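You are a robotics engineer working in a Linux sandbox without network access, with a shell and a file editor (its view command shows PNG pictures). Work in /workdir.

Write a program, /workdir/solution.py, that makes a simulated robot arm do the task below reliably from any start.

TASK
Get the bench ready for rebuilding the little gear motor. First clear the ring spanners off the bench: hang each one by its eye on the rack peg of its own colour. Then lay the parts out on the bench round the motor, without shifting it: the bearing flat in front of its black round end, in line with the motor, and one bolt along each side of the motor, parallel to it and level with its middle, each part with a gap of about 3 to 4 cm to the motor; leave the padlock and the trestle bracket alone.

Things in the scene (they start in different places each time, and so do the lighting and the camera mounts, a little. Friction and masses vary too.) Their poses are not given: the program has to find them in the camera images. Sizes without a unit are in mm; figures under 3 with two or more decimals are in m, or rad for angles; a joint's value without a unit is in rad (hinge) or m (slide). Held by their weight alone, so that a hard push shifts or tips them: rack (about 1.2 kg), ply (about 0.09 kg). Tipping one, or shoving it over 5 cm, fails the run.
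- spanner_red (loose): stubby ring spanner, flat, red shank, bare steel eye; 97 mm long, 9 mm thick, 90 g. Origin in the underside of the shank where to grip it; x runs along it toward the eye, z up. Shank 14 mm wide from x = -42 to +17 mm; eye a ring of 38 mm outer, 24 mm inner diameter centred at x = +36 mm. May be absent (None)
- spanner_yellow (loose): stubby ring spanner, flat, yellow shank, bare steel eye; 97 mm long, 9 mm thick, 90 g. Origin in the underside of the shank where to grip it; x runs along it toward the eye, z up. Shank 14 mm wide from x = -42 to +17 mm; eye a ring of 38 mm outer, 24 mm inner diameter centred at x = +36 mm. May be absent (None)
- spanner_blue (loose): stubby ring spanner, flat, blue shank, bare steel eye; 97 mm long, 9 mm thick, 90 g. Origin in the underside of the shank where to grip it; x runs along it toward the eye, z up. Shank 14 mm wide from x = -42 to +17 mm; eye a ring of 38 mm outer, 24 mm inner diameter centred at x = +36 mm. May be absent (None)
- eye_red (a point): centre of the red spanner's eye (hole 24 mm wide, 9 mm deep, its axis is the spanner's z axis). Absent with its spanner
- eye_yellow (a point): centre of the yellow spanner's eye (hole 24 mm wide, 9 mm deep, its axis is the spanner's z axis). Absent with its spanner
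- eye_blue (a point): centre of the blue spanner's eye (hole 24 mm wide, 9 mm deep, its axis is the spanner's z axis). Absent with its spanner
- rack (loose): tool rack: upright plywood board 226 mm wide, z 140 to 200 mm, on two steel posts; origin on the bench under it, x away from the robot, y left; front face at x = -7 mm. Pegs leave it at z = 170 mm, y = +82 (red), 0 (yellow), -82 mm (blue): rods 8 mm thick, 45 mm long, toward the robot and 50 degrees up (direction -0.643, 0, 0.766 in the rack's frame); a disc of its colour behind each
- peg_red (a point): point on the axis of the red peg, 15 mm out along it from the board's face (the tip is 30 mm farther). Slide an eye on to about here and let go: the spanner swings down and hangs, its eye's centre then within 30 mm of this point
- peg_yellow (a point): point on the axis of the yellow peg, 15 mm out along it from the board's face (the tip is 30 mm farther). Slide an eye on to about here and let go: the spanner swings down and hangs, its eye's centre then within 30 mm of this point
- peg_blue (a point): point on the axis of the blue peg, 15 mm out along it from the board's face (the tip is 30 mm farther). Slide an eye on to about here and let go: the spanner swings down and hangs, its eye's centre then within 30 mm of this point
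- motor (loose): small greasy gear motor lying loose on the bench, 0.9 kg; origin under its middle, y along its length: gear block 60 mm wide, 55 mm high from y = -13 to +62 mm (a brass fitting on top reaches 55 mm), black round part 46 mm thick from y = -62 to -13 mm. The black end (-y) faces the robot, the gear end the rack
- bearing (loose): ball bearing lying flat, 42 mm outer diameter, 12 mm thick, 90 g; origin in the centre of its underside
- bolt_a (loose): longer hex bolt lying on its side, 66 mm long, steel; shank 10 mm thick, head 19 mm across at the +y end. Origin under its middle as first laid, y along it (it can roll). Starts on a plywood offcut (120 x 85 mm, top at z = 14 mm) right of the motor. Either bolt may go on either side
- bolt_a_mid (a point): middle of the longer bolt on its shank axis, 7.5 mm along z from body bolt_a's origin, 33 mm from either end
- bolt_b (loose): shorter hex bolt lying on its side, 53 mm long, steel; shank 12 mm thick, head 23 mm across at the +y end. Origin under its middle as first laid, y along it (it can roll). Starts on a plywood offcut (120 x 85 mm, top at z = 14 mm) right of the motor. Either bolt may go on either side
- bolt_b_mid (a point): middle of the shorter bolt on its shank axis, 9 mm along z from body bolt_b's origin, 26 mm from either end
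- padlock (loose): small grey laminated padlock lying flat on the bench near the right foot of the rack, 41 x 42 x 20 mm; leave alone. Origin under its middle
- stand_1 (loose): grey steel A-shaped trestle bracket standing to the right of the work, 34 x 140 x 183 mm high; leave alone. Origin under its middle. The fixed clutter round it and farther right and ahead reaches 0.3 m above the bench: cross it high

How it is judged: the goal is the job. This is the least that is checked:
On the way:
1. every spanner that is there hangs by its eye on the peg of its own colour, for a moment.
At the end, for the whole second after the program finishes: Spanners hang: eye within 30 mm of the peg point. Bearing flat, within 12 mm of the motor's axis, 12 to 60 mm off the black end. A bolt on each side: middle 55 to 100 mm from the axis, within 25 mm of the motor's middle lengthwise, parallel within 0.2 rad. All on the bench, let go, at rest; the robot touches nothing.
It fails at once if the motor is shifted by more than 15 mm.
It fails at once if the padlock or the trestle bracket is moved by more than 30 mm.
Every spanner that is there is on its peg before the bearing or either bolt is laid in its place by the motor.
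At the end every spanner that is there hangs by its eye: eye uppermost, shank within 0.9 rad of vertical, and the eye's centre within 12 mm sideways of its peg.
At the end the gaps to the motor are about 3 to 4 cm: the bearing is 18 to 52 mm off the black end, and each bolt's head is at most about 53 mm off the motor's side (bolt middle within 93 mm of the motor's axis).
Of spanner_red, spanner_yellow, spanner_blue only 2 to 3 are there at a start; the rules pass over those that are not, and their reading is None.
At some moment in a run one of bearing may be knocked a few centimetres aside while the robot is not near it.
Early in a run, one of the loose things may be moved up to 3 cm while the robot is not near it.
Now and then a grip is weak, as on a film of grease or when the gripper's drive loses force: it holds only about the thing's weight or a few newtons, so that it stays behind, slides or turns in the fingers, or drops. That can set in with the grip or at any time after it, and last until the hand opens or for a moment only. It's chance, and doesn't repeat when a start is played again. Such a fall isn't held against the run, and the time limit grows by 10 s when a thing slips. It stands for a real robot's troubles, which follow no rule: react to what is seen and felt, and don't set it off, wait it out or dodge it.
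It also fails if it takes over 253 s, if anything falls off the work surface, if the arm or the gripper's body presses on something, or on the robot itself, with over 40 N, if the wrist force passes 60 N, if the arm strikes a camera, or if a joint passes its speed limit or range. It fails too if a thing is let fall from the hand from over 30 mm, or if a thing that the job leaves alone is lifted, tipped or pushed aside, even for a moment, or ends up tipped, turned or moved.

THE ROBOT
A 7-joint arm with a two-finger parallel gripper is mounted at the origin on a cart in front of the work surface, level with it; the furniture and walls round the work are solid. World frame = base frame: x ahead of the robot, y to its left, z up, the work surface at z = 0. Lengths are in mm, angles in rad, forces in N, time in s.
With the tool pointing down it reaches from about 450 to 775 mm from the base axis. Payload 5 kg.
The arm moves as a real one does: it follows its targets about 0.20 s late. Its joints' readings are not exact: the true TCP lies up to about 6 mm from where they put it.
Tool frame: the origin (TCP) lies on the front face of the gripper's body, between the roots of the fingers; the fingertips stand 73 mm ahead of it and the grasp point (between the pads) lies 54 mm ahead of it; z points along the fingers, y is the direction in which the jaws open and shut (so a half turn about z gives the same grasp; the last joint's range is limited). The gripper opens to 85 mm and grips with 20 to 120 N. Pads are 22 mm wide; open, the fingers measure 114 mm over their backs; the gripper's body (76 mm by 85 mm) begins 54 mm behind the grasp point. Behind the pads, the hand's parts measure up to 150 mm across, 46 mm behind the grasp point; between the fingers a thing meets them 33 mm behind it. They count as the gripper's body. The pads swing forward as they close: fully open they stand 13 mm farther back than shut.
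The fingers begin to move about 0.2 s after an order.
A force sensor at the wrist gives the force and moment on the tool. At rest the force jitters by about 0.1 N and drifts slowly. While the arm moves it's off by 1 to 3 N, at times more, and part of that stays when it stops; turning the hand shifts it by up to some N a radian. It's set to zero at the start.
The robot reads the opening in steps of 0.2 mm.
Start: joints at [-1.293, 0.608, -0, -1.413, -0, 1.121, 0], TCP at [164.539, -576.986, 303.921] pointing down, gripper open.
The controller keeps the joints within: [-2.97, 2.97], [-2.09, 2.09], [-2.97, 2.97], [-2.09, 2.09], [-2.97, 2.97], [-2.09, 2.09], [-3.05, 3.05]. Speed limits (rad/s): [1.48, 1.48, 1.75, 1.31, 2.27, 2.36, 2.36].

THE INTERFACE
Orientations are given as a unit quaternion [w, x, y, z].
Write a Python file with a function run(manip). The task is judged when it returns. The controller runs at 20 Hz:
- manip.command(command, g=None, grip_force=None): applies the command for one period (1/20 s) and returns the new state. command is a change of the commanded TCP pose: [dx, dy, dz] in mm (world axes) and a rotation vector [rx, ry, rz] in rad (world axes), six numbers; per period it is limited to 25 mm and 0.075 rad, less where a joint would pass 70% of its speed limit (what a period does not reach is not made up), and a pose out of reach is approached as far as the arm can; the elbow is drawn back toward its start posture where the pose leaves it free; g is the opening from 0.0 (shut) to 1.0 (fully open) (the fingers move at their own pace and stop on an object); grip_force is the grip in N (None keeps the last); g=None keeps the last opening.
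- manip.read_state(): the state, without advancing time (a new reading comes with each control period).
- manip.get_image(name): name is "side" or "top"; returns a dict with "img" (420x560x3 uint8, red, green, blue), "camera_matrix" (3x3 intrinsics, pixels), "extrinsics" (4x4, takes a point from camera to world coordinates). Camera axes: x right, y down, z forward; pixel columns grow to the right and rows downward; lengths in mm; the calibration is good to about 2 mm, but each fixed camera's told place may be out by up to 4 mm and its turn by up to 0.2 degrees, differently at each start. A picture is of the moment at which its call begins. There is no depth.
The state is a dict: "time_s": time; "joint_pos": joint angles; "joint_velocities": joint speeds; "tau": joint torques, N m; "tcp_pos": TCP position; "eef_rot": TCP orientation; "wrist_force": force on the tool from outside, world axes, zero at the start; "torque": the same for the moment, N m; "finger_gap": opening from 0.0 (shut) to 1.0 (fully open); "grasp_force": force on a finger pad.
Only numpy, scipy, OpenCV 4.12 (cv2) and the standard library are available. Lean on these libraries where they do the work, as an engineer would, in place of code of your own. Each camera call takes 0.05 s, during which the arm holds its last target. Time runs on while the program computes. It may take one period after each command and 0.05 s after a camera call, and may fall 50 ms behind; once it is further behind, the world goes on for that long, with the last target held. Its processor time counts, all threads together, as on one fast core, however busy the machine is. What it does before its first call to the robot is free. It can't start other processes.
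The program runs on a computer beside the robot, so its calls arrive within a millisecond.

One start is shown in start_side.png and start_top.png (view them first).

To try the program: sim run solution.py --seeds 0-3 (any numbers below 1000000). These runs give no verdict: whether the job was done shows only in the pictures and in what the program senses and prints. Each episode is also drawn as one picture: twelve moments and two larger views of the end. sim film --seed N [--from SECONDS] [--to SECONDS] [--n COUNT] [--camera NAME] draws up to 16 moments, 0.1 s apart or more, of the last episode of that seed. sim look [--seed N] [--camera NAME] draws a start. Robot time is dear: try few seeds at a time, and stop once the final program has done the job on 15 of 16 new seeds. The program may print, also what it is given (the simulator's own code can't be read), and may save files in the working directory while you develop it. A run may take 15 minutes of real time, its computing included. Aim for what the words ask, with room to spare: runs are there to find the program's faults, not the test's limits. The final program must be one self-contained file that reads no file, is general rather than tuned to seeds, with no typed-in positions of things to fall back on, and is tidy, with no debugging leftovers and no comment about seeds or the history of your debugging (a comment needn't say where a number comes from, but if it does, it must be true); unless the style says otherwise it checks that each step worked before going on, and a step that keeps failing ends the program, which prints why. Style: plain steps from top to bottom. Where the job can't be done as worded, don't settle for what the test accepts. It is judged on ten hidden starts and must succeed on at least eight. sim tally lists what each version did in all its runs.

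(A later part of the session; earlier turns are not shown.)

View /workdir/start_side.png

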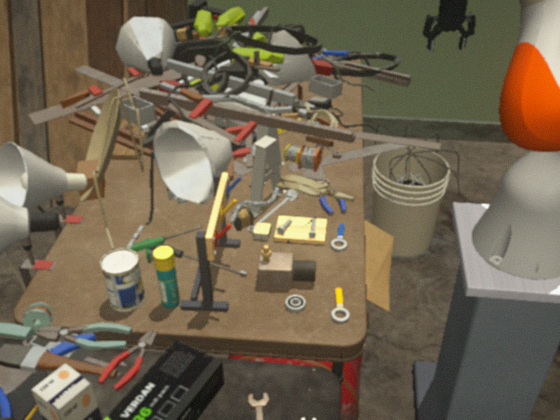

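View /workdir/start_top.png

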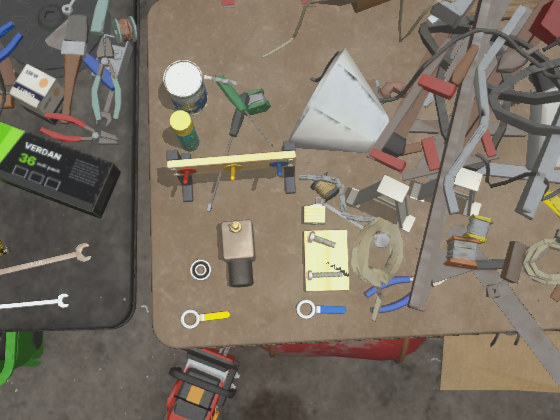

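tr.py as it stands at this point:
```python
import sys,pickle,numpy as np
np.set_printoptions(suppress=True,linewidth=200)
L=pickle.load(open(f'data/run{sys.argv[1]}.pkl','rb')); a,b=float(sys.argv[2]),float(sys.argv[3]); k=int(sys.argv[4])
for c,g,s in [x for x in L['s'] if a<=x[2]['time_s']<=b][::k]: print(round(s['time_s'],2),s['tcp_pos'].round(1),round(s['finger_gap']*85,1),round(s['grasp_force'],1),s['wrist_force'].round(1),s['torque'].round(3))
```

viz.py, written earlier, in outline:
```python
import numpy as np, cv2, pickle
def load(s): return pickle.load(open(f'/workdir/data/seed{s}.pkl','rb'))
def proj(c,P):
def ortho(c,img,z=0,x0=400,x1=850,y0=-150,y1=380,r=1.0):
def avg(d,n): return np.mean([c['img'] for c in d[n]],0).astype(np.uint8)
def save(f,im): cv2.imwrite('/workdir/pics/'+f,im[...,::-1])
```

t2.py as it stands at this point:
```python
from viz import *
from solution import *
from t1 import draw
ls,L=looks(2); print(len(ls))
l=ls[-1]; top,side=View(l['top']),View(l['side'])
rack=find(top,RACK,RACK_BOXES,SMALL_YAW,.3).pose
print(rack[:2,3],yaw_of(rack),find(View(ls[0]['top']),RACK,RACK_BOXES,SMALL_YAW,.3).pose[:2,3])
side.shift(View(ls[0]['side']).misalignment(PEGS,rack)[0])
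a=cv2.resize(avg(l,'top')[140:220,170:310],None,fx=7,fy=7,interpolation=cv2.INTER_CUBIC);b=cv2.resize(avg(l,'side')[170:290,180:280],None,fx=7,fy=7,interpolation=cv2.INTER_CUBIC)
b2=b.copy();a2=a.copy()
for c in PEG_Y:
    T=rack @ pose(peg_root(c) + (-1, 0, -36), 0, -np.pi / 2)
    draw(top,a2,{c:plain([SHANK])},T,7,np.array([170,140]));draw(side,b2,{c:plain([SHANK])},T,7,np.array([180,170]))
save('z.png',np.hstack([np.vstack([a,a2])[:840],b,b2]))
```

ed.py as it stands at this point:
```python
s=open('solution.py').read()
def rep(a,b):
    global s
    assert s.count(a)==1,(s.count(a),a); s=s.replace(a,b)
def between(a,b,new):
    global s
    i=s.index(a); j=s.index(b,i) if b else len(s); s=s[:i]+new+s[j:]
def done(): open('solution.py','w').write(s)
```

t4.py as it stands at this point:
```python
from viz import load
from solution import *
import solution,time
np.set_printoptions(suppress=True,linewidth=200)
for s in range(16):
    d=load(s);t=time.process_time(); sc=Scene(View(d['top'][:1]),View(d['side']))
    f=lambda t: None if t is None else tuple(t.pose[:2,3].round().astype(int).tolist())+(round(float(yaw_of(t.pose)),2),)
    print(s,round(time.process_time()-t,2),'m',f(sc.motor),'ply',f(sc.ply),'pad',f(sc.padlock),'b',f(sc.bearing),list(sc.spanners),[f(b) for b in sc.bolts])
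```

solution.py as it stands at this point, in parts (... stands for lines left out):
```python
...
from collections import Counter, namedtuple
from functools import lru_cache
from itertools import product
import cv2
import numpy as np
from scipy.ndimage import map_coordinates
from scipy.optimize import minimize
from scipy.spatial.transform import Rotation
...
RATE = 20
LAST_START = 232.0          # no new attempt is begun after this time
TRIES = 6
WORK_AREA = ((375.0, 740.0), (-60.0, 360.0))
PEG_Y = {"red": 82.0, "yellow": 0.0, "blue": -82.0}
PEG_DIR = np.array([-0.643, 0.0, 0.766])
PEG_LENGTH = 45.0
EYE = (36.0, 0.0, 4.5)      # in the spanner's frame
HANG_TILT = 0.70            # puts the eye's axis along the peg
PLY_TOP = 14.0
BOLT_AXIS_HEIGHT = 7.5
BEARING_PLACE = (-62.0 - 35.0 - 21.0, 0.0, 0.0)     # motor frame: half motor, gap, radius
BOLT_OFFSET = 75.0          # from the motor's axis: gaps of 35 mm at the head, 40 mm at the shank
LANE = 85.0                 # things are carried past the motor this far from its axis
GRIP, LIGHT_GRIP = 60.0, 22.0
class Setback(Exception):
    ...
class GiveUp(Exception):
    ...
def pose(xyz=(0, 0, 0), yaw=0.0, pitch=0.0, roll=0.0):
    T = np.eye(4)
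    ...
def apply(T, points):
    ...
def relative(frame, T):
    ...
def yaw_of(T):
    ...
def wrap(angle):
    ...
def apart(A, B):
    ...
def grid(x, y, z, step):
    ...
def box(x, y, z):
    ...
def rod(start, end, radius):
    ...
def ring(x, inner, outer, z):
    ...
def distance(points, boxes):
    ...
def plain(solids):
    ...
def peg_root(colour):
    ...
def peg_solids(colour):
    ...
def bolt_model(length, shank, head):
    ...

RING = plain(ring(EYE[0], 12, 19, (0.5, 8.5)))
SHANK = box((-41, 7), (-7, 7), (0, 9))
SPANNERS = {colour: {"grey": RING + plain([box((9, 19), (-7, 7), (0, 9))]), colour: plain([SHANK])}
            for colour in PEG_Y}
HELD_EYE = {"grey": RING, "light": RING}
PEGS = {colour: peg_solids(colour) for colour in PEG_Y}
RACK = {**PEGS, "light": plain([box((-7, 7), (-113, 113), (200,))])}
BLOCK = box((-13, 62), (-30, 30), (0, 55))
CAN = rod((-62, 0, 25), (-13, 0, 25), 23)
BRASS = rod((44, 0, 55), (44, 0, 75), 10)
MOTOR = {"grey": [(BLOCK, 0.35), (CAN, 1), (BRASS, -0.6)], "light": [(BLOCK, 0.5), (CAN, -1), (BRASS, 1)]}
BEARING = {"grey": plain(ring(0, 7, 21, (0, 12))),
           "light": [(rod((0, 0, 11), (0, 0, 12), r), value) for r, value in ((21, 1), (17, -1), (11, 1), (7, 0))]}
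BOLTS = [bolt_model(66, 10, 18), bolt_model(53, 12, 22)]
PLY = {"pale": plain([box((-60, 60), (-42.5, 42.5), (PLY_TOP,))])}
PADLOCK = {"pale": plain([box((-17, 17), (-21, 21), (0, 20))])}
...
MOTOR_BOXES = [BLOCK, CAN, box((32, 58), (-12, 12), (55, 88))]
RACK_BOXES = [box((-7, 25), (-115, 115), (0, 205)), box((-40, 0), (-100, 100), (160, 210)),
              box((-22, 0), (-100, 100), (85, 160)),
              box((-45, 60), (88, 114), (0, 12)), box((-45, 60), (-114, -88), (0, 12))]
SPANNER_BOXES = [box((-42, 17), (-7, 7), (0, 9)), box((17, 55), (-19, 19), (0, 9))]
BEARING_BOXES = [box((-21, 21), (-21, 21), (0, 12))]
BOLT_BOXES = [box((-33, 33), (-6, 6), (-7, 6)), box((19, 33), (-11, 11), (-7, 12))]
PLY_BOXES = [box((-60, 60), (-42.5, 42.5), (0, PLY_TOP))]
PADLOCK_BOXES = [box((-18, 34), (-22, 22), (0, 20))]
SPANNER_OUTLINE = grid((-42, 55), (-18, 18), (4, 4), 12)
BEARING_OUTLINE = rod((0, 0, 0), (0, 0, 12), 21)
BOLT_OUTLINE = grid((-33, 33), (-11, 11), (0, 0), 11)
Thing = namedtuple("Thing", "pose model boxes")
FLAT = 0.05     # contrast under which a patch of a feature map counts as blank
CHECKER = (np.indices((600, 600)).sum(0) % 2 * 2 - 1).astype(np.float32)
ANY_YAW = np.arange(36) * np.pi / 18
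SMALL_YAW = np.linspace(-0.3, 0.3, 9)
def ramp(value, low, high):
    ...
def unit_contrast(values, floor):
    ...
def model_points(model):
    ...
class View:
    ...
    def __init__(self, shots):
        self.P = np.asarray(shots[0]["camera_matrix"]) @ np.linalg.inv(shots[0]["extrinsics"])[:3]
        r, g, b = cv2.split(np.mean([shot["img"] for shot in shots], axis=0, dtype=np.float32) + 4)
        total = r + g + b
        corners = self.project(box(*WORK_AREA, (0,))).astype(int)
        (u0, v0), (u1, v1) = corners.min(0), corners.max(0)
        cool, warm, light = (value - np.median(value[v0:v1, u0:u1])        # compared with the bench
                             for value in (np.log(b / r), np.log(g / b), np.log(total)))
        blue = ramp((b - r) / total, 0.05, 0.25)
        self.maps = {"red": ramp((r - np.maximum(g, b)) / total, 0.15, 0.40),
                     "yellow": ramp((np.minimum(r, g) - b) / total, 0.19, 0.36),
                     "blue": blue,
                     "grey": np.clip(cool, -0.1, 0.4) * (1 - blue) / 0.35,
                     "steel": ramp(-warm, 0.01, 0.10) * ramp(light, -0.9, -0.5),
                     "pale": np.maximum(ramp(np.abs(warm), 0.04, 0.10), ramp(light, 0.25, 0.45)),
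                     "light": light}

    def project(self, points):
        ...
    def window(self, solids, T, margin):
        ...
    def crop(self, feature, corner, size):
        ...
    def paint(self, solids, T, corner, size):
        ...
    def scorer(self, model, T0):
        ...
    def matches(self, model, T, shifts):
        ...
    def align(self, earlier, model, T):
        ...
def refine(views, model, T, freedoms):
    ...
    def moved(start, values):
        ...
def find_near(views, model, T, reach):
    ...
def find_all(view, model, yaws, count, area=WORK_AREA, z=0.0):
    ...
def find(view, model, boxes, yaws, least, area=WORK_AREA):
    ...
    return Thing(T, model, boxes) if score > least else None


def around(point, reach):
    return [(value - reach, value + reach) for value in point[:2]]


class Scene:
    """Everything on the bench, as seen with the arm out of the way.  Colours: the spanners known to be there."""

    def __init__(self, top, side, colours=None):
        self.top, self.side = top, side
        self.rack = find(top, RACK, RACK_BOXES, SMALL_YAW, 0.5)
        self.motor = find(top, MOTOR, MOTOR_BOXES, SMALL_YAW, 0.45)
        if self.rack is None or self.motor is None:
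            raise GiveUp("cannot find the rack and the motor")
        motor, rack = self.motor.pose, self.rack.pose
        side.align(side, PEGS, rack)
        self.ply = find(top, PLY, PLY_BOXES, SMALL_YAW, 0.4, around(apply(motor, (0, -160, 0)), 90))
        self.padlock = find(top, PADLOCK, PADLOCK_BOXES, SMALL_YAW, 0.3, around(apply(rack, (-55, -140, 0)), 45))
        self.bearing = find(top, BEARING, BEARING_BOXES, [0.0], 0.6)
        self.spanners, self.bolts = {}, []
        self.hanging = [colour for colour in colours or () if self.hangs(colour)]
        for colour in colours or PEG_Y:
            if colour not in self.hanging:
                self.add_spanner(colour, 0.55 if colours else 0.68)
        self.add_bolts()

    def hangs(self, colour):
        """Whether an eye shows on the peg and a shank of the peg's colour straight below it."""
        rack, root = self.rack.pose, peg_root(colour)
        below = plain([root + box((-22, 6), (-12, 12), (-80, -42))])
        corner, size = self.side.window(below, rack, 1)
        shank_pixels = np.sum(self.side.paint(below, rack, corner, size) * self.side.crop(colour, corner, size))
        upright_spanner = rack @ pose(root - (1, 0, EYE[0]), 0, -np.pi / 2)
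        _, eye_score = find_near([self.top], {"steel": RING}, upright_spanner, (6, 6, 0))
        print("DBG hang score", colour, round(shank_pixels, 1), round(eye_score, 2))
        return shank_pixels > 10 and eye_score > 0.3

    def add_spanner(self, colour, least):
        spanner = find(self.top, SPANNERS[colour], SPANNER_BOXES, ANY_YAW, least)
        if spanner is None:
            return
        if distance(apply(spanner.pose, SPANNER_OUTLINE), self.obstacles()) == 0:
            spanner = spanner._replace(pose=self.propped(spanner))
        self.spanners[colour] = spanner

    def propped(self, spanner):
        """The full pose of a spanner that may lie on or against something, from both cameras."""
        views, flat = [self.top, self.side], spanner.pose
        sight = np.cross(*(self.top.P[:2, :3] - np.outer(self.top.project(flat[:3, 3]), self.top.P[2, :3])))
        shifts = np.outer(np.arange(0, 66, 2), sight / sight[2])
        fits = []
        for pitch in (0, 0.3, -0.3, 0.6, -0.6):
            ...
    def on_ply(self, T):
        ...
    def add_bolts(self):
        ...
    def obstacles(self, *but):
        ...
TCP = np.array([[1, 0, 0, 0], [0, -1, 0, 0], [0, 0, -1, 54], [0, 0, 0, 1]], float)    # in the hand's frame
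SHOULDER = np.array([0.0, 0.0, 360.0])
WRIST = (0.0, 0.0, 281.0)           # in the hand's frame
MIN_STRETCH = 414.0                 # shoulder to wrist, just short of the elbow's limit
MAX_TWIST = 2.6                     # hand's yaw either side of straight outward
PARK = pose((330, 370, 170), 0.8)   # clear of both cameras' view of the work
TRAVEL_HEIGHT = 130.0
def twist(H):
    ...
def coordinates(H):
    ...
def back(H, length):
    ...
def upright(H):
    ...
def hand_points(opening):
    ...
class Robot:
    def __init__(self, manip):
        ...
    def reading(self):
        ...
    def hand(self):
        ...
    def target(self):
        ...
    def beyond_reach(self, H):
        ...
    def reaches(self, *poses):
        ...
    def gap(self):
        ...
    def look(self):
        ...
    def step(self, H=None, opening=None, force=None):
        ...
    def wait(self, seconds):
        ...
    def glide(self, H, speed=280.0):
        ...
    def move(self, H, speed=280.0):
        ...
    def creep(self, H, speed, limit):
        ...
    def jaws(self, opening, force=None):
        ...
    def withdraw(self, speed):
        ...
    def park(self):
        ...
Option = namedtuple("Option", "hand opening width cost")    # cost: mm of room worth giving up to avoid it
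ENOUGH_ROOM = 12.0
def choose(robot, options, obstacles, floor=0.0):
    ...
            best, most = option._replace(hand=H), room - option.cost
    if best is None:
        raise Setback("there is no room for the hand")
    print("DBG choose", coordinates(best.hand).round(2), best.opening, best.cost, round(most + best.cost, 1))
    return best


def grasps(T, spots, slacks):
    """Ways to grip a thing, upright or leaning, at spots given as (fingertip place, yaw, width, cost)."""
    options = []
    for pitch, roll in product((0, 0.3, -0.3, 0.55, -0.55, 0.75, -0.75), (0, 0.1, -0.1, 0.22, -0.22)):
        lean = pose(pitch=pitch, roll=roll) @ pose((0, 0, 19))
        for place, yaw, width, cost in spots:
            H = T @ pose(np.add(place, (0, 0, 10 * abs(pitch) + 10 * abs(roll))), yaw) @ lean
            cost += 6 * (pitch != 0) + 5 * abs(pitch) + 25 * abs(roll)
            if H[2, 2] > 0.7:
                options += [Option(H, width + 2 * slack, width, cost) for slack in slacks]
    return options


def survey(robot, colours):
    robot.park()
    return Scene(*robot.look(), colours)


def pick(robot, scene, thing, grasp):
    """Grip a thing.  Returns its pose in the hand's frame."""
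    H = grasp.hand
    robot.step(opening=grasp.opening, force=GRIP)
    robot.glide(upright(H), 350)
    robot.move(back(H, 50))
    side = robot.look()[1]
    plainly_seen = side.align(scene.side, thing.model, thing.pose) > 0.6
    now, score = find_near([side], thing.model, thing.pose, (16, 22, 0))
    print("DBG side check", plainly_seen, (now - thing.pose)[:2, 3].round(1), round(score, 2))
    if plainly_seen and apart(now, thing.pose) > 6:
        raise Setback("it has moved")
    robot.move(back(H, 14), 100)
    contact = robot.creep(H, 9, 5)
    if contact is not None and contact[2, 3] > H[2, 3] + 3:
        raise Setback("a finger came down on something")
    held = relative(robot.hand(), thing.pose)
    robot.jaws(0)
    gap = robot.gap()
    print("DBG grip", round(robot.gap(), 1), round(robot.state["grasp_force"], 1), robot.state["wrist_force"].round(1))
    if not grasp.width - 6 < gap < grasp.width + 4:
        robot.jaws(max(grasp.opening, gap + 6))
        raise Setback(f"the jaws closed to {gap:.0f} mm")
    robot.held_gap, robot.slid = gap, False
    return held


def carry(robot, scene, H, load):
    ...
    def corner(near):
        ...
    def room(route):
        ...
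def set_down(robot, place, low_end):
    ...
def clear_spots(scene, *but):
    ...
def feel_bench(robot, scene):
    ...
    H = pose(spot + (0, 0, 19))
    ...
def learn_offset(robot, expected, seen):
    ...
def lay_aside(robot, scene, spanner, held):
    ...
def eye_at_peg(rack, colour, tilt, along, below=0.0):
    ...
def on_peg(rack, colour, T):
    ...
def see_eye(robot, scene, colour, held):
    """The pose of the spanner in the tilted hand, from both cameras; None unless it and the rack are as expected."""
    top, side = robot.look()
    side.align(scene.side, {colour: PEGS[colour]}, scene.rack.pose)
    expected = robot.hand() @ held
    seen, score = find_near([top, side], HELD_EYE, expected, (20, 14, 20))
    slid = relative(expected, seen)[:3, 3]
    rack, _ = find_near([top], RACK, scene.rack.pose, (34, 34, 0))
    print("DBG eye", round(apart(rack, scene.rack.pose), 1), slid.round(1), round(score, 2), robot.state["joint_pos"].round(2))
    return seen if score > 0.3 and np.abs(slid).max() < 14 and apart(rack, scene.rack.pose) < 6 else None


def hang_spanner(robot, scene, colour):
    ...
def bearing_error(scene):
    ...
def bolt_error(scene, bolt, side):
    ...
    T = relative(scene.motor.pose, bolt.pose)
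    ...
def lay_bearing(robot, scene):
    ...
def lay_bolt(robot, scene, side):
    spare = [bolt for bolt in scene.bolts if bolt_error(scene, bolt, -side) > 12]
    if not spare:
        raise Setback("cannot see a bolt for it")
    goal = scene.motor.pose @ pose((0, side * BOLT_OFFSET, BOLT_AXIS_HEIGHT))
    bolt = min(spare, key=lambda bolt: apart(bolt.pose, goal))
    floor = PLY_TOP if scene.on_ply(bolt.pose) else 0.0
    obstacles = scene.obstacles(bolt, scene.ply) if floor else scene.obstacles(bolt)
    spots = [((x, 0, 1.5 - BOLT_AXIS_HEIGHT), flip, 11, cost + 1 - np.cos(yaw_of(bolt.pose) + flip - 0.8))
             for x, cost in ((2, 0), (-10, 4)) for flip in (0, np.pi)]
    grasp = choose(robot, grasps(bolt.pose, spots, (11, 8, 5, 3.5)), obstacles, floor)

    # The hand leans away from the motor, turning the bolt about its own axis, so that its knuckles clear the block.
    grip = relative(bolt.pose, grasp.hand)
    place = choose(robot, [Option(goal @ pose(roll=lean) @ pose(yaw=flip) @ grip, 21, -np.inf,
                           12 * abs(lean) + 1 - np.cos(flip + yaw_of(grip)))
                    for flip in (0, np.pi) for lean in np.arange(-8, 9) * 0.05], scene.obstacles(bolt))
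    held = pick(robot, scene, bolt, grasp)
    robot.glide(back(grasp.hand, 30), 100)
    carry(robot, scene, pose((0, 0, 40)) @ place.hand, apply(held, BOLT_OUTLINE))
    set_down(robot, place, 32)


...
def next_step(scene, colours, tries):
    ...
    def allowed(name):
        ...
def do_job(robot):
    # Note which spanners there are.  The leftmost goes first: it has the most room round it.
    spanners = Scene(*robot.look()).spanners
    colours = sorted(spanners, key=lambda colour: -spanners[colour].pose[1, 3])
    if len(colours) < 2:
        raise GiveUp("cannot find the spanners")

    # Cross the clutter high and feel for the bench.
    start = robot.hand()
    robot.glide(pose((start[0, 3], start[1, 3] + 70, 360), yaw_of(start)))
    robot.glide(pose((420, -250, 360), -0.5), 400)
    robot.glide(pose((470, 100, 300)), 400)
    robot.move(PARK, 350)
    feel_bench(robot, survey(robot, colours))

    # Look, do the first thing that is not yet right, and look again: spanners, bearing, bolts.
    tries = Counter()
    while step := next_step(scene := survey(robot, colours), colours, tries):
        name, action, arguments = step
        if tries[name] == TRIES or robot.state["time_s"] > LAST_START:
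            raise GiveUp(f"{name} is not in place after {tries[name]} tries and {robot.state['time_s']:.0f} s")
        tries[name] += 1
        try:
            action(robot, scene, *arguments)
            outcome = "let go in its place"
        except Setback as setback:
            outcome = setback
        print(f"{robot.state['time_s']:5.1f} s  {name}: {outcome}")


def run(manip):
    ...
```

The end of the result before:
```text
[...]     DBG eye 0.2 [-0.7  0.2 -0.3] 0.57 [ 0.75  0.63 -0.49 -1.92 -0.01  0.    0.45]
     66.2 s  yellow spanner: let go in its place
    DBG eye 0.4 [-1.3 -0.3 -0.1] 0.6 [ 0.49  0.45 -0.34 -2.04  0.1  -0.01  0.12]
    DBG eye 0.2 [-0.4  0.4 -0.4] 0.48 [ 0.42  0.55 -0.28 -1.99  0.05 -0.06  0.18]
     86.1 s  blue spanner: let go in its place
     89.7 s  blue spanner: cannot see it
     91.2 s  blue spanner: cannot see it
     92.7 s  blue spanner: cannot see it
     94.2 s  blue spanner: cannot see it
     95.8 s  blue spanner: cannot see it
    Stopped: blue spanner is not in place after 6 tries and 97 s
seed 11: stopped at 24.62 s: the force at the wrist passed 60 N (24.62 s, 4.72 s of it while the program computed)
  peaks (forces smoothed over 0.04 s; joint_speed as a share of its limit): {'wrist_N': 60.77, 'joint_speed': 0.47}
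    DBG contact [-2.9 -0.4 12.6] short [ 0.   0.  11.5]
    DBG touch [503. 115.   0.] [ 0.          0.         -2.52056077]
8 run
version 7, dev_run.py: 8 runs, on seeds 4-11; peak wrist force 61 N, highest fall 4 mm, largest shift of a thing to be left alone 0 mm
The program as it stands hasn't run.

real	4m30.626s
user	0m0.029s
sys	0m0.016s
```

```bash
cd /workdir; awk '/^seed 11:/,/LOG/' last.log; for s in 7 8 9 10; do awk "/^seed $s:/,/LOG/" last.log | grep "hang score" | tail -6; echo; done; python3 tr.py 11 23 25 2; cat > t2.py <<'E'
from viz import *
import sys
out=[]
for s in (7,8,9,10):
    ls,L=looks(s); l=ls[-1]
    out.append(np.hstack([cv2.resize(avg(l,'top')[130:250,160:310],None,fx=4,fy=4,interpolation=cv2.INTER_CUBIC),cv2.resize(avg(l,'side')[170:290,180:280],None,fx=4,fy=4,interpolation=cv2.INTER_CUBIC)]))
save('z.png',np.vstack([np.hstack(out[:2]),np.hstack(out[2:])]))
E
python3 t2.py
```

View /workdir/pics/z.png

```text
seed 11: stopped at 24.62 s: the force at the wrist passed 60 N (24.62 s, 4.72 s of it while the program computed)
  peaks (forces smoothed over 0.04 s; joint_speed as a share of its limit): {'wrist_N': 60.77, 'joint_speed': 0.47}
  printed:
    DBG hang score blue 0.0 0.46
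    DBG hang score yellow 0.0 0.42
    DBG hang score red 0.0 0.32
    DBG contact [-2.9 -0.4 12.6] short [ 0.   0.  11.5]
    DBG touch [503. 115.   0.] [ 0.          0.         -2.52056077]
    DBG hang score blue 0.0 0.46
    DBG hang score yellow 0.0 0.41
    DBG hang score red 0.0 0.33
    DBG choose [429.31 238.09  24.07   1.59   0.    -0.22] 38 5.5 12.0
    DBG side check True [-0.1  0.1] 0.87
    LOG /workdir/data/r230952410_1670.pkl
    DBG hang score red 88.0 0.85
    DBG hang score blue 0.0 0.37
    DBG hang score yellow 0.0 0.39
    DBG hang score red 88.7 0.86
    DBG hang score blue 38.4 0.81
    DBG hang score yellow 0.0 0.37

    DBG hang score red 85.2 0.83
    DBG hang score blue 2.9 0.82
    DBG hang score yellow 0.0 0.51
    DBG hang score red 85.2 0.83
    DBG hang score blue 2.8 0.81
    DBG hang score yellow 0.0 0.58

    DBG hang score blue 5.3 0.8
    DBG hang score yellow 0.0 0.03
    DBG hang score red 0.0 0.26
    DBG hang score blue 5.3 0.8
    DBG hang score yellow 0.0 0.05
    DBG hang score red 0.0 0.26

    DBG hang score red 62.9 0.76
    DBG hang score yellow 29.7 0.83
    DBG hang score blue 5.9 0.64
    DBG hang score red 60.3 0.75
    DBG hang score yellow 28.9 0.83
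    DBG hang score blue 5.9 0.63

23.02 [415.3 237.8  89. ] 38.0 0.0 [-0.6  0.6  0.2] [-0.001  0.236 -0.   ]
23.12 [415.5 237.8  88.2] 38.0 0.0 [0.2 0.6 0.2] [-0.002  0.238 -0.01 ]
23.23 [415.7 237.8  87.3] 38.0 0.0 [-0.   0.2 -0. ] [-0.001  0.236  0.   ]
23.32 [415.9 237.8  86.5] 38.0 0.0 [0.2 0.3 0.1] [-0.004  0.232  0.003]
23.43 [416.1 237.8  85.6] 38.0 0.0 [-0.1  0.6  0.1] [-0.004  0.235 -0.002]
23.52 [416.3 237.8  84.8] 38.0 0.0 [-0.   0.8 -0.1] [-0.005  0.238 -0.005]
23.62 [416.5 237.8  83.9] 38.0 0.0 [-0.4  0.6  0.4] [-0.001  0.235  0.004]
23.73 [416.7 237.8  83.1] 38.0 0.0 [0.2 0.8 0.1] [-0.01   0.239 -0.007]
23.82 [416.9 237.8  82.2] 38.0 0.0 [-0.3  0.8  0. ] [-0.009  0.24   0.001]
23.93 [417.1 237.8  81.4] 38.0 0.0 [-0.3  0.5  0.2] [-0.004  0.235 -0.005]
24.02 [417.3 237.8  80.5] 38.0 0.0 [0.2 0.4 0.2] [-0.001  0.235  0.001]
24.12 [417.4 237.8  79.8] 38.0 0.0 [-0.   0.6  0.2] [-0.007  0.237 -0.008]
24.23 [417.5 237.8  79.5] 38.0 0.0 [-0.1  0.4  0.3] [ 0.     0.235 -0.002]
24.32 [417.5 237.8  79.4] 38.0 0.0 [-0.2  0.7  0.2] [-0.009  0.229  0.   ]
24.43 [417.5 237.8  79.3] 32.1 0.0 [0.1 0.7 0.1] [-0.005  0.235 -0.002]
24.52 [418.4 238.1  79.8] 17.5 13.8 [15.9 -2.2 28.1] [-0.643 -4.493 -0.208]
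```

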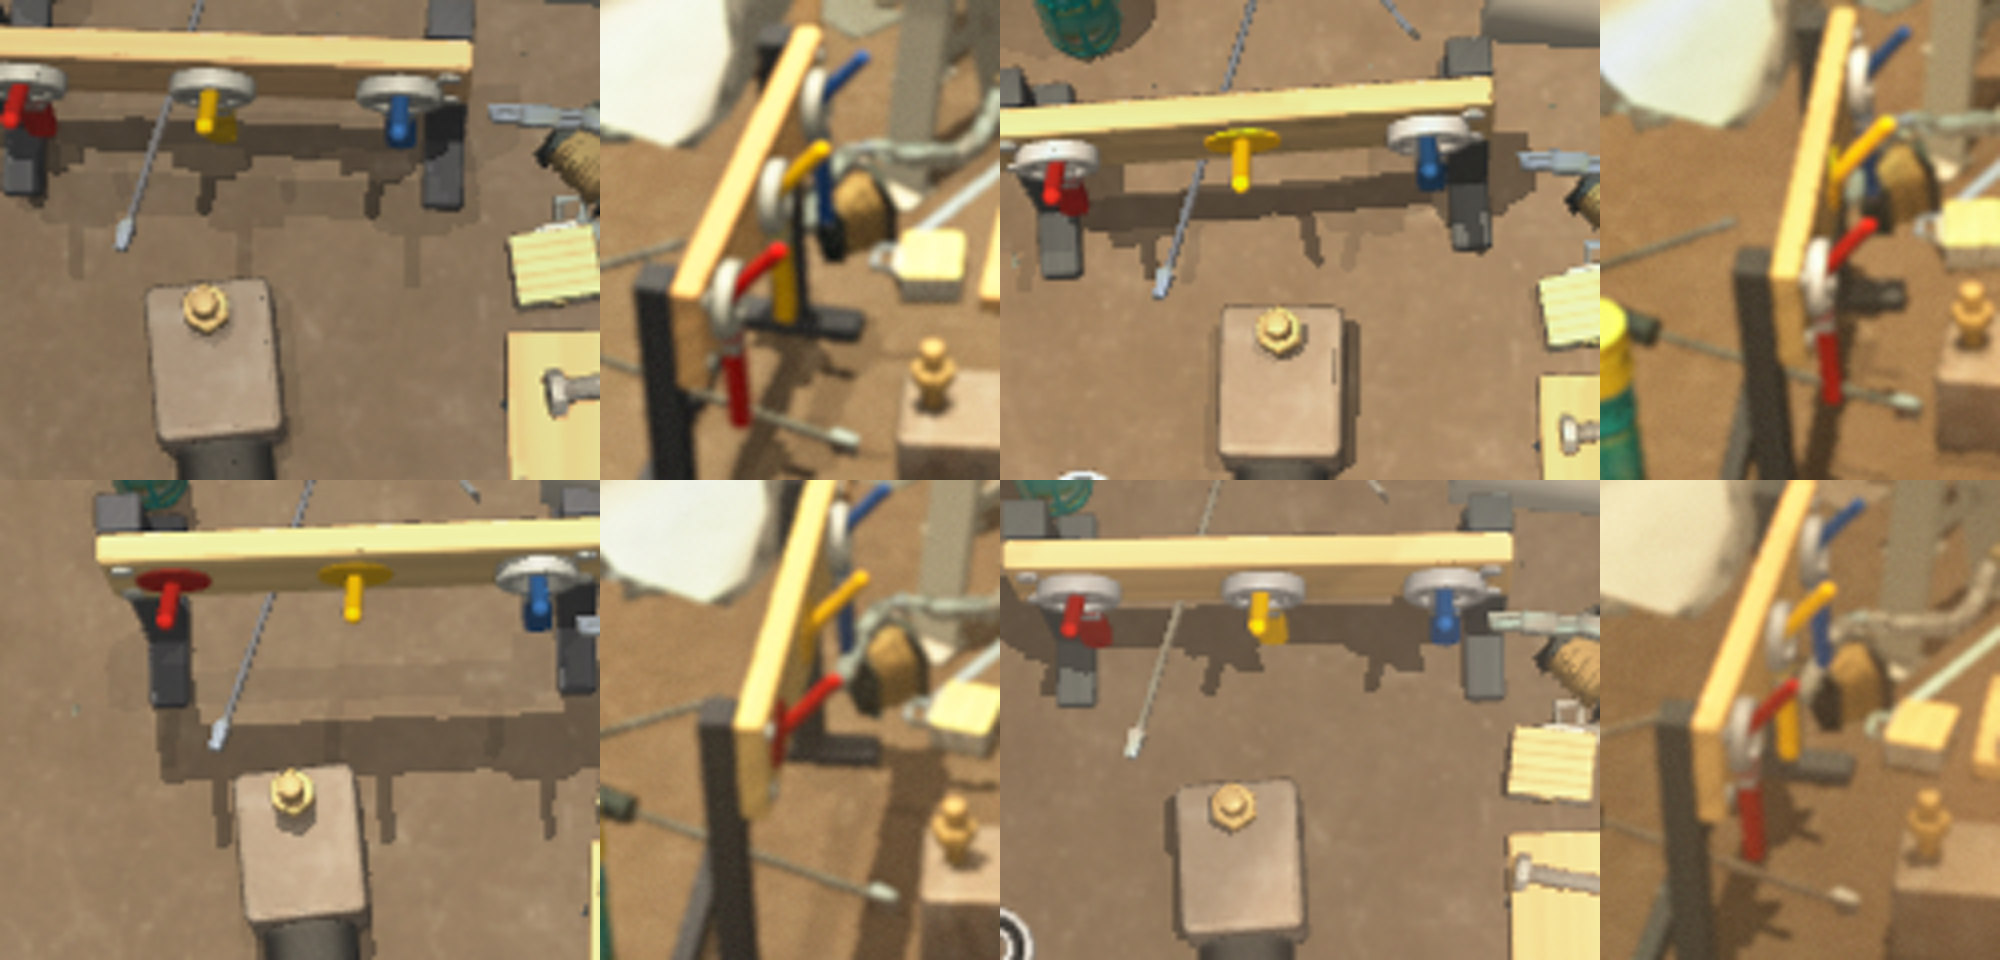

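```bash
cd /workdir; python3 - <<'E'
from ed import *
between('class Scene:','    def add_spanner','''class Scene:
    """Everything on the bench, as seen with the arm out of the way.

    The first scene of a run, with all pegs bare, settles which spanners there are and aligns the side camera.
    """

    def __init__(self, top, side, first=None):
        self.top, self.side = top, side
        self.rack = find(top, rack_model(()), RACK_BOXES, SMALL_YAW, 0.4)
        self.motor = find(top, MOTOR, MOTOR_BOXES, SMALL_YAW, 0.45)
        if self.rack is None or self.motor is None:
            raise GiveUp("cannot find the rack and the motor")
        if first:
            side.P = first.side.P
        self.hanging = [colour for colour in first.spanners if self.hangs(colour)] if first else []
        model = {**BOARD, **{colour: PEGS[colour] for colour in PEGS if colour not in self.hanging}}
        self.rack = Thing(refine([top], model, self.rack.pose, "x y yaw")[0], model, RACK_BOXES)
        motor, rack = self.motor.pose, self.rack.pose
        if not first:
            side.align(side, PEGS, rack)
        self.ply = find(top, PLY, PLY_BOXES, SMALL_YAW, 0.4, around(apply(motor, (0, -160, 0)), 90))
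        self.padlock = find(top, PADLOCK, PADLOCK_BOXES, SMALL_YAW, 0.3, around(apply(rack, (-55, -140, 0)), 45))
        self.bearing = find(top, BEARING, BEARING_BOXES, [0.0], 0.6)
        self.spanners, self.bolts = {}, []
        for colour in first.spanners if first else PEGS:
            if colour not in self.hanging:
                self.add_spanner(colour, 0.55 if first else 0.68)
        self.add_bolts()

    def hangs(self, colour):
        """Whether the peg looks more like one with its spanner hanging straight down than like a bare one."""
        disc, peg = PEGS[colour]
        hung = pose(peg_root(colour) - (1, 0, EYE[0]), 0, -np.pi / 2)
        loaded = [disc, (apply(hung, SHANK), 1), *((apply(hung, points), 0) for points, _ in RING), peg]
        bare_score, loaded_score = (
            np.mean([find_near([view], {colour: solids}, self.rack.pose, (4, 4, 0))[1] for view in (self.top, self.side)])
            for solids in ([(points, 0) for points, _ in loaded] + [disc, peg], loaded))
        print("DBG hang score", colour, round(bare_score, 2), round(loaded_score, 2))
        return loaded_score > bare_score

''')
rep('''RACK = {**PEGS, "light": plain([box((-7, 7), (-113, 113), (200,))])}''','''BOARD = {"light": plain([box((-7, 7), (-113, 113), (200,))])}
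RACK = {**BOARD, **{colour: solids[1:] for colour, solids in PEGS.items()}}     # no discs: eyes may hide them''')
rep('rack_model(())','RACK')
rep('find_near([top], RACK, scene.rack.pose','find_near([top], scene.rack.model, scene.rack.pose')
rep('''def survey(robot, colours):
    robot.park()
    return Scene(*robot.look(), colours)''','''def survey(robot, first):
    robot.park()
    return Scene(*robot.look(), first)''')
rep('''    spanners = Scene(*robot.look()).spanners
    colours = sorted(spanners, key=lambda colour: -spanners[colour].pose[1, 3])''','''    first = Scene(*robot.look())
    colours = sorted(first.spanners, key=lambda colour: -first.spanners[colour].pose[1, 3])''')
rep('survey(robot, colours))\n','survey(robot, first))\n')
rep('survey(robot, colours),','survey(robot, first),')
between('def grasps','def survey','''def grasps(T, spots, slacks, rolls=(0, 0.07, -0.07)):
    """Ways to grip a thing at spots given as (fingertip place, yaw, width, cost).

    The hand may lean far about the line of its jaws, but little the other way, which raises one finger.
    """
    options = []
    for pitch, roll in product((0, 0.3, -0.3, 0.55, -0.55, 0.75, -0.75), rolls):
        lean = pose(pitch=pitch, roll=roll) @ pose((0, 0, 19))
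        for place, yaw, width, cost in spots:
            H = T @ pose(np.add(place, (0, 0, 9 * abs(pitch))), yaw) @ lean
            cost += 6 * (pitch != 0) + 5 * abs(pitch) + 5 * (roll != 0) + 10 * abs(roll)
            if H[2, 2] > 0.7:
                options += [Option(H, width + 2 * slack, width, cost) for slack in slacks]
    return options


''')
rep('(11, 8, 5, 3.5)), obstacles, floor)','(11, 8, 5, 3.5), (0, 0.1, -0.1, 0.2, -0.2)), obstacles, floor)')
rep('robot.step(opening=grasp.opening, force=GRIP)','robot.step(opening=grasp.opening)')
rep('''    robot.jaws(0)
    gap = robot.gap()''','''    robot.jaws(0, LIGHT_GRIP)       # gently at first, while the thing settles between the pads
    robot.jaws(0, GRIP)
    gap = robot.gap()''')
done()
E
cat > t5.py <<'E'
from viz import *
from solution import *
import solution,sys,time
np.set_printoptions(suppress=True,linewidth=200)
f=lambda t: None if t is None else tuple(t.pose[:2,3].round(1).tolist())+(round(float(yaw_of(t.pose)),2),)
for s in map(int,sys.argv[1:]):
    ls,L=looks(s); first=Scene(View(ls[0]['top']),View(ls[0]['side'])); print('seed',s,f(first.rack),f(first.motor)); lt=0
    for l in ls[2:]:
        if abs(l['st']['tcp_pos'][1]-370)<10 and l['st']['time_s']>lt+8:
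            lt=l['st']['time_s']; buf=[]; solution.print=lambda *a: buf.append(' '.join(map(str,a[1:])))
            sc=Scene(View(l['top']),View(l['side']),first); print('  ',round(lt),f(sc.rack),round(find_all(sc.top,RACK,SMALL_YAW,1)[0][1],2),f(sc.motor),buf,list(sc.spanners))
E
python3 t5.py 4 5 6 7 8 9 10
```

```text
seed 4 (669.2, 171.2, -0.06) (542.7, 194.9, -0.02)
   17 (669.3, 171.3, -0.05) 0.74 (542.7, 195.1, -0.02) ['red 0.97 0.44', 'blue 0.85 0.5'] ['red', 'blue']
   39 (669.2, 171.1, -0.05) 0.75 (542.7, 194.9, -0.02) ['red 0.97 0.44', 'blue 0.49 0.66'] ['red']
   60 (669.5, 171.2, -0.05) 0.71 (542.3, 195.1, -0.02) ['red 0.41 0.8', 'blue 0.49 0.66'] []
   77 (669.4, 171.3, -0.05) 0.71 (542.7, 195.0, -0.02) ['red 0.4 0.8', 'blue 0.49 0.65'] []
   92 (669.4, 171.1, -0.05) 0.71 (542.6, 194.9, -0.02) ['red 0.4 0.8', 'blue 0.49 0.66'] []
   110 (669.4, 171.3, -0.05) 0.71 (542.7, 194.9, -0.02) ['red 0.4 0.8', 'blue 0.49 0.65'] []
seed 5 (684.8, 162.6, 0.05) (551.3, 183.7, -0.13)
   17 (684.8, 162.6, 0.05) 0.7 (551.3, 183.6, -0.14) ['yellow 0.95 0.51', 'blue 0.86 0.47'] ['yellow', 'blue']
   38 (684.9, 162.7, 0.05) 0.68 (551.3, 183.6, -0.14) ['yellow 0.95 0.51', 'blue 0.48 0.65'] ['yellow']
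   58 (684.7, 162.5, 0.04) 0.65 (551.3, 183.6, -0.14) ['yellow 0.49 0.72', 'blue 0.48 0.65'] []
   74 (684.7, 162.5, 0.04) 0.65 (551.1, 183.8, -0.14) ['yellow 0.49 0.72', 'blue 0.48 0.65'] []
   93 (684.7, 162.5, 0.04) 0.65 (551.5, 183.7, -0.13) ['yellow 0.49 0.72', 'blue 0.48 0.65'] []
   110 (684.7, 162.5, 0.04) 0.65 (551.1, 183.8, -0.14) ['yellow 0.49 0.72', 'blue 0.48 0.65'] []
   129 (684.7, 162.5, 0.04) 0.65 (551.3, 183.8, -0.13) ['yellow 0.49 0.72', 'blue 0.48 0.65'] []
seed 6 (682.3, 166.4, -0.02) (562.3, 185.9, -0.03)
   17 (682.4, 166.5, -0.01) 0.83 (562.3, 185.9, -0.03) ['red 0.92 0.49', 'yellow 0.86 0.52', 'blue 0.78 0.55'] ['red', 'yellow', 'blue']
   38 (682.3, 166.7, -0.02) 0.79 (562.4, 185.8, -0.03) ['red 0.93 0.49', 'yellow 0.86 0.52', 'blue 0.46 0.62'] ['red', 'yellow']
   60 (682.4, 166.5, -0.01) 0.75 (562.4, 185.9, -0.03) ['red 0.46 0.74', 'yellow 0.86 0.52', 'blue 0.47 0.62'] ['yellow']
   81 (682.0, 166.4, -0.01) 0.71 (562.4, 185.8, -0.03) ['red 0.47 0.74', 'yellow 0.44 0.67', 'blue 0.47 0.62'] []
   94 (682.1, 165.7, -0.01) 0.71 (562.3, 185.9, -0.03) ['red 0.46 0.74', 'yellow 0.42 0.66', 'blue 0.46 0.62'] []
   110 (682.0, 166.4, -0.01) 0.71 (562.3, 186.0, -0.03) ['red 0.47 0.74', 'yellow 0.44 0.67', 'blue 0.47 0.62'] []
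   128 (682.1, 166.9, -0.01) 0.71 (562.4, 185.9, -0.03) ['red 0.47 0.74', 'yellow 0.44 0.67', 'blue 0.47 0.62'] []
seed 7 (684.0, 187.3, -0.04) (550.3, 193.1, 0.1)
   17 (684.1, 187.3, -0.04) 0.75 (550.0, 193.2, 0.1) ['red 0.96 0.4', 'yellow 0.96 0.48', 'blue 0.89 0.47'] ['red', 'yellow', 'blue']
   38 (684.0, 187.3, -0.04) 0.72 (550.0, 193.0, 0.1) ['red 0.4 0.79', 'yellow 0.96 0.48', 'blue 0.89 0.48'] ['yellow', 'blue']
   60 (684.3, 187.4, -0.04) 0.7 (550.2, 193.2, 0.1) ['red 0.4 0.79', 'yellow 0.96 0.48', 'blue 0.44 0.71'] ['yellow']
   80 (683.9, 187.1, -0.04) 0.67 (550.0, 193.2, 0.1) ['red 0.38 0.79', 'yellow 0.44 0.76', 'blue 0.45 0.71'] []
seed 8 (676.1, 188.6, 0.05) (557.8, 180.5, -0.02)
   17 (676.2, 188.6, 0.04) 0.7 (557.8, 180.5, -0.02) ['red 0.96 0.46', 'yellow 0.94 0.5', 'blue 0.77 0.44'] ['red', 'yellow', 'blue']
   37 (675.9, 188.6, 0.05) 0.65 (557.9, 180.5, -0.02) ['red 0.47 0.81', 'yellow 0.94 0.51', 'blue 0.77 0.44'] ['yellow', 'blue']
   58 (676.1, 189.0, 0.05) 0.63 (558.0, 180.5, -0.02) ['red 0.47 0.81', 'yellow 0.94 0.5', 'blue 0.52 0.57'] ['yellow']
   67 (676.3, 189.0, 0.05) 0.63 (557.9, 180.5, -0.02) ['red 0.47 0.81', 'yellow 0.94 0.5', 'blue 0.52 0.58'] ['yellow']
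seed 9 (692.7, 166.3, 0.04) (561.5, 194.9, 0.13)
   17 (692.8, 166.3, 0.04) 0.74 (561.5, 194.7, 0.12) ['red 0.95 0.46', 'yellow 0.9 0.5', 'blue 0.79 0.45'] ['red', 'yellow', 'blue']
   39 (692.7, 166.3, 0.04) 0.71 (561.5, 194.7, 0.12) ['red 0.95 0.45', 'yellow 0.9 0.49', 'blue 0.55 0.61'] ['red', 'yellow']
   47 (692.8, 166.2, 0.04) 0.72 (561.5, 194.7, 0.13) ['red 0.95 0.46', 'yellow 0.9 0.5', 'blue 0.55 0.61'] ['red', 'yellow']
seed 10 (685.9, 168.1, -0.01) (551.7, 187.7, 0.03)
   17 (685.9, 168.2, -0.01) 0.8 (551.7, 187.7, 0.03) ['red 0.95 0.47', 'yellow 0.92 0.52', 'blue 0.71 0.46'] ['red', 'yellow', 'blue']
   28 (685.8, 168.1, -0.01) 0.8 (551.8, 187.6, 0.03) ['red 0.95 0.47', 'yellow 0.93 0.52', 'blue 0.71 0.46'] ['red', 'yellow', 'blue']
   49 (685.7, 168.2, -0.01) 0.76 (551.8, 187.6, 0.03) ['red 0.37 0.81', 'yellow 0.93 0.52', 'blue 0.71 0.46'] ['yellow', 'blue']
   70 (685.3, 168.3, -0.0) 0.72 (551.7, 187.5, 0.03) ['red 0.37 0.81', 'yellow 0.46 0.74', 'blue 0.71 0.46'] ['blue']
   90 (685.2, 167.4, -0.01) 0.71 (551.7, 187.5, 0.03) ['red 0.38 0.81', 'yellow 0.44 0.72', 'blue 0.44 0.59'] []
```

```bash
cd /workdir; python3 - <<'E'
from ed import *
rep('blue = ramp((b - r) / total, 0.05, 0.25)','blue = ramp(cool, 0.65, 1.1)')
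rep('return loaded_score > bare_score','return loaded_score > bare_score - 0.08      # the hanging shank is partly hidden, so it matches less well')
done()
E
python3 t5.py 4 8 9 10 | cut -c1-160; python3 t4.py | cut -c1-200
```

```text
seed 4 (669.3, 171.1, -0.06) (542.7, 194.9, -0.02)
   17 (669.1, 171.1, -0.06) 0.74 (542.7, 195.1, -0.02) ['red 0.97 0.44', 'blue 0.9 0.5'] ['red', 'blue']
   39 (669.3, 171.0, -0.05) 0.75 (542.7, 194.9, -0.02) ['red 0.97 0.44', 'blue 0.5 0.7'] ['red']
   60 (669.4, 171.3, -0.05) 0.71 (542.3, 195.1, -0.02) ['red 0.39 0.8', 'blue 0.5 0.7'] []
   77 (669.2, 171.1, -0.05) 0.71 (542.7, 195.0, -0.02) ['red 0.41 0.8', 'blue 0.5 0.69'] []
   92 (669.4, 171.3, -0.05) 0.71 (542.6, 194.9, -0.02) ['red 0.41 0.8', 'blue 0.5 0.69'] []
   110 (669.3, 171.1, -0.05) 0.71 (542.7, 194.9, -0.02) ['red 0.4 0.8', 'blue 0.5 0.69'] []
seed 8 (676.2, 188.6, 0.04) (557.8, 180.5, -0.02)
   17 (676.2, 188.6, 0.04) 0.7 (557.8, 180.5, -0.02) ['red 0.96 0.46', 'yellow 0.94 0.5', 'blue 0.85 0.48'] ['red', 'yellow', 'blue']
   37 (676.1, 188.6, 0.05) 0.65 (557.9, 180.5, -0.02) ['red 0.48 0.81', 'yellow 0.94 0.51', 'blue 0.85 0.49'] ['yellow', 'blue']
   58 (676.2, 189.0, 0.05) 0.63 (558.0, 180.5, -0.02) ['red 0.47 0.81', 'yellow 0.94 0.5', 'blue 0.55 0.65'] ['yellow']
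   67 (676.0, 189.0, 0.05) 0.63 (557.9, 180.5, -0.02) ['red 0.47 0.81', 'yellow 0.94 0.5', 'blue 0.55 0.65'] ['yellow']
seed 9 (692.7, 166.2, 0.04) (561.5, 194.9, 0.13)
   17 (692.7, 166.1, 0.04) 0.73 (561.5, 194.7, 0.12) ['red 0.95 0.46', 'yellow 0.9 0.5', 'blue 0.84 0.48'] ['red', 'yellow', 'blue']
   39 (692.8, 166.4, 0.04) 0.71 (561.5, 194.7, 0.12) ['red 0.95 0.45', 'yellow 0.9 0.5', 'blue 0.55 0.65'] ['red', 'yellow']
   47 (692.8, 166.4, 0.04) 0.71 (561.5, 194.7, 0.13) ['red 0.95 0.45', 'yellow 0.9 0.5', 'blue 0.55 0.65'] ['red', 'yellow']
seed 10 (685.8, 168.1, -0.01) (551.7, 187.7, 0.03)
   17 (685.8, 168.1, -0.01) 0.8 (551.7, 187.7, 0.03) ['red 0.95 0.47', 'yellow 0.92 0.52', 'blue 0.83 0.53'] ['red', 'yellow', 'blue']
   28 (685.8, 168.1, -0.01) 0.8 (551.8, 187.6, 0.03) ['red 0.95 0.47', 'yellow 0.93 0.52', 'blue 0.83 0.53'] ['red', 'yellow', 'blue']
   49 (685.7, 168.1, -0.01) 0.76 (551.8, 187.6, 0.03) ['red 0.37 0.81', 'yellow 0.93 0.52', 'blue 0.84 0.53'] ['yellow', 'blue']
   70 (685.4, 168.4, -0.01) 0.72 (551.7, 187.5, 0.03) ['red 0.38 0.81', 'yellow 0.46 0.74', 'blue 0.84 0.53'] ['blue']
   90 (685.2, 167.1, -0.01) 0.7 (551.7, 187.5, 0.03) ['red 0.38 0.81', 'yellow 0.43 0.72', 'blue 0.49 0.69'] []
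0 1.24 m (561, 193, 0.08) ply (532, 13, 0.0) pad (628, 30, 0.18) b (524, 264, 0.09) ['yellow', 'blue'] [(565, 11, 1.58), (510, 19, 1.72)]
1 1.2 m (546, 187, -0.04) ply (526, 17, -0.0) pad (620, 37, -0.13) b (525, 272, 0.01) ['red', 'blue'] [(558, 23, 1.64), (497, 18, 1.58)]
2 1.18 m (558, 190, -0.1) ply (533, 13, 0.0) pad (630, 31, 0.15) b (527, 261, 0.04) ['red', 'yellow', 'blue'] [(572, 19, 1.68), (508, 12, 1.35)]
3 1.16 m (545, 179, -0.08) ply (529, 9, -0.0) pad (628, 25, 0.05) b (513, 263, 0.05) ['red', 'yellow', 'blue'] [(560, 15, 1.31), (506, 7, 1.48)]
4 1.18 m (543, 195, -0.02) ply (524, 13, 0.0) pad (624, 32, -0.15) b (509, 266, 0.05) ['red', 'blue'] [(502, 23, 1.58), (562, 20, 1.23)]
5 1.17 m (551, 184, -0.13) ply (528, 12, -0.0) pad (629, 33, -0.13) b (509, 264, 0.03) ['yellow', 'blue'] [(505, 12, 1.9), (561, 20, 1.79)]
6 1.19 m (562, 186, -0.03) ply (531, 11, 0.01) pad (629, 33, 0.15) b (519, 264, 0.04) ['red', 'yellow', 'blue'] [(508, 9, 1.54), (563, 14, 1.64)]
7 1.21 m (550, 193, 0.1) ply (531, 13, -0.0) pad (627, 30, 0.14) b (510, 257, 0.1) ['red', 'yellow', 'blue'] [(564, 10, 1.72), (509, 20, 1.56)]
8 1.2 m (558, 181, -0.02) ply (528, 11, 0.0) pad (625, 29, 0.1) b (512, 256, 0.05) ['red', 'yellow', 'blue'] [(500, 17, 1.25), (560, 11, 1.65)]
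9 1.18 m (562, 195, 0.13) ply (535, 14, -0.0) pad (628, 29, -0.06) b (534, 268, 0.05) ['red', 'yellow', 'blue'] [(508, 23, 1.31), (570, 18, 1.46)]
10 1.2 m (552, 188, 0.03) ply (530, 14, 0.0) pad (627, 33, -0.09) b (516, 268, 0.09) ['red', 'yellow', 'blue'] [(504, 14, 1.59), (563, 22, 1.39)]
11 1.16 m (540, 192, -0.09) ply (523, 11, 0.0) pad (621, 28, -0.12) b (511, 259, 0.03) ['red', 'yellow', 'blue'] [(556, 10, 1.49), (500, 22, 1.54)]
12 1.16 m (550, 180, -0.1) ply (529, 14, -0.0) pad (628, 29, -0.11) b (526, 259, 0.03) ['red', 'yellow'] [(565, 23, 1.79), (506, 18, 1.27)]
13 1.18 m (557, 190, 0.02) ply (532, 12, 0.0) pad (628, 34, -0.13) b (529, 267, 0.08) ['yellow', 'blue'] [(565, 17, 1.7), (507, 12, 1.2)]
14 1.2 m (552, 190, 0.06) ply (528, 17, 0.0) pad (623, 38, 0.13) b (513, 269, 0.06) ['red', 'yellow', 'blue'] [(565, 30, 1.9), (506, 16, 1.89)]
15 1.15 m (549, 176, -0.02) ply (529, 15, 0.01) pad (625, 32, -0.04) b (511, 263, -0.01) ['yellow', 'blue'] [(560, 18, 1.32), (496, 20, 1.49)]
```

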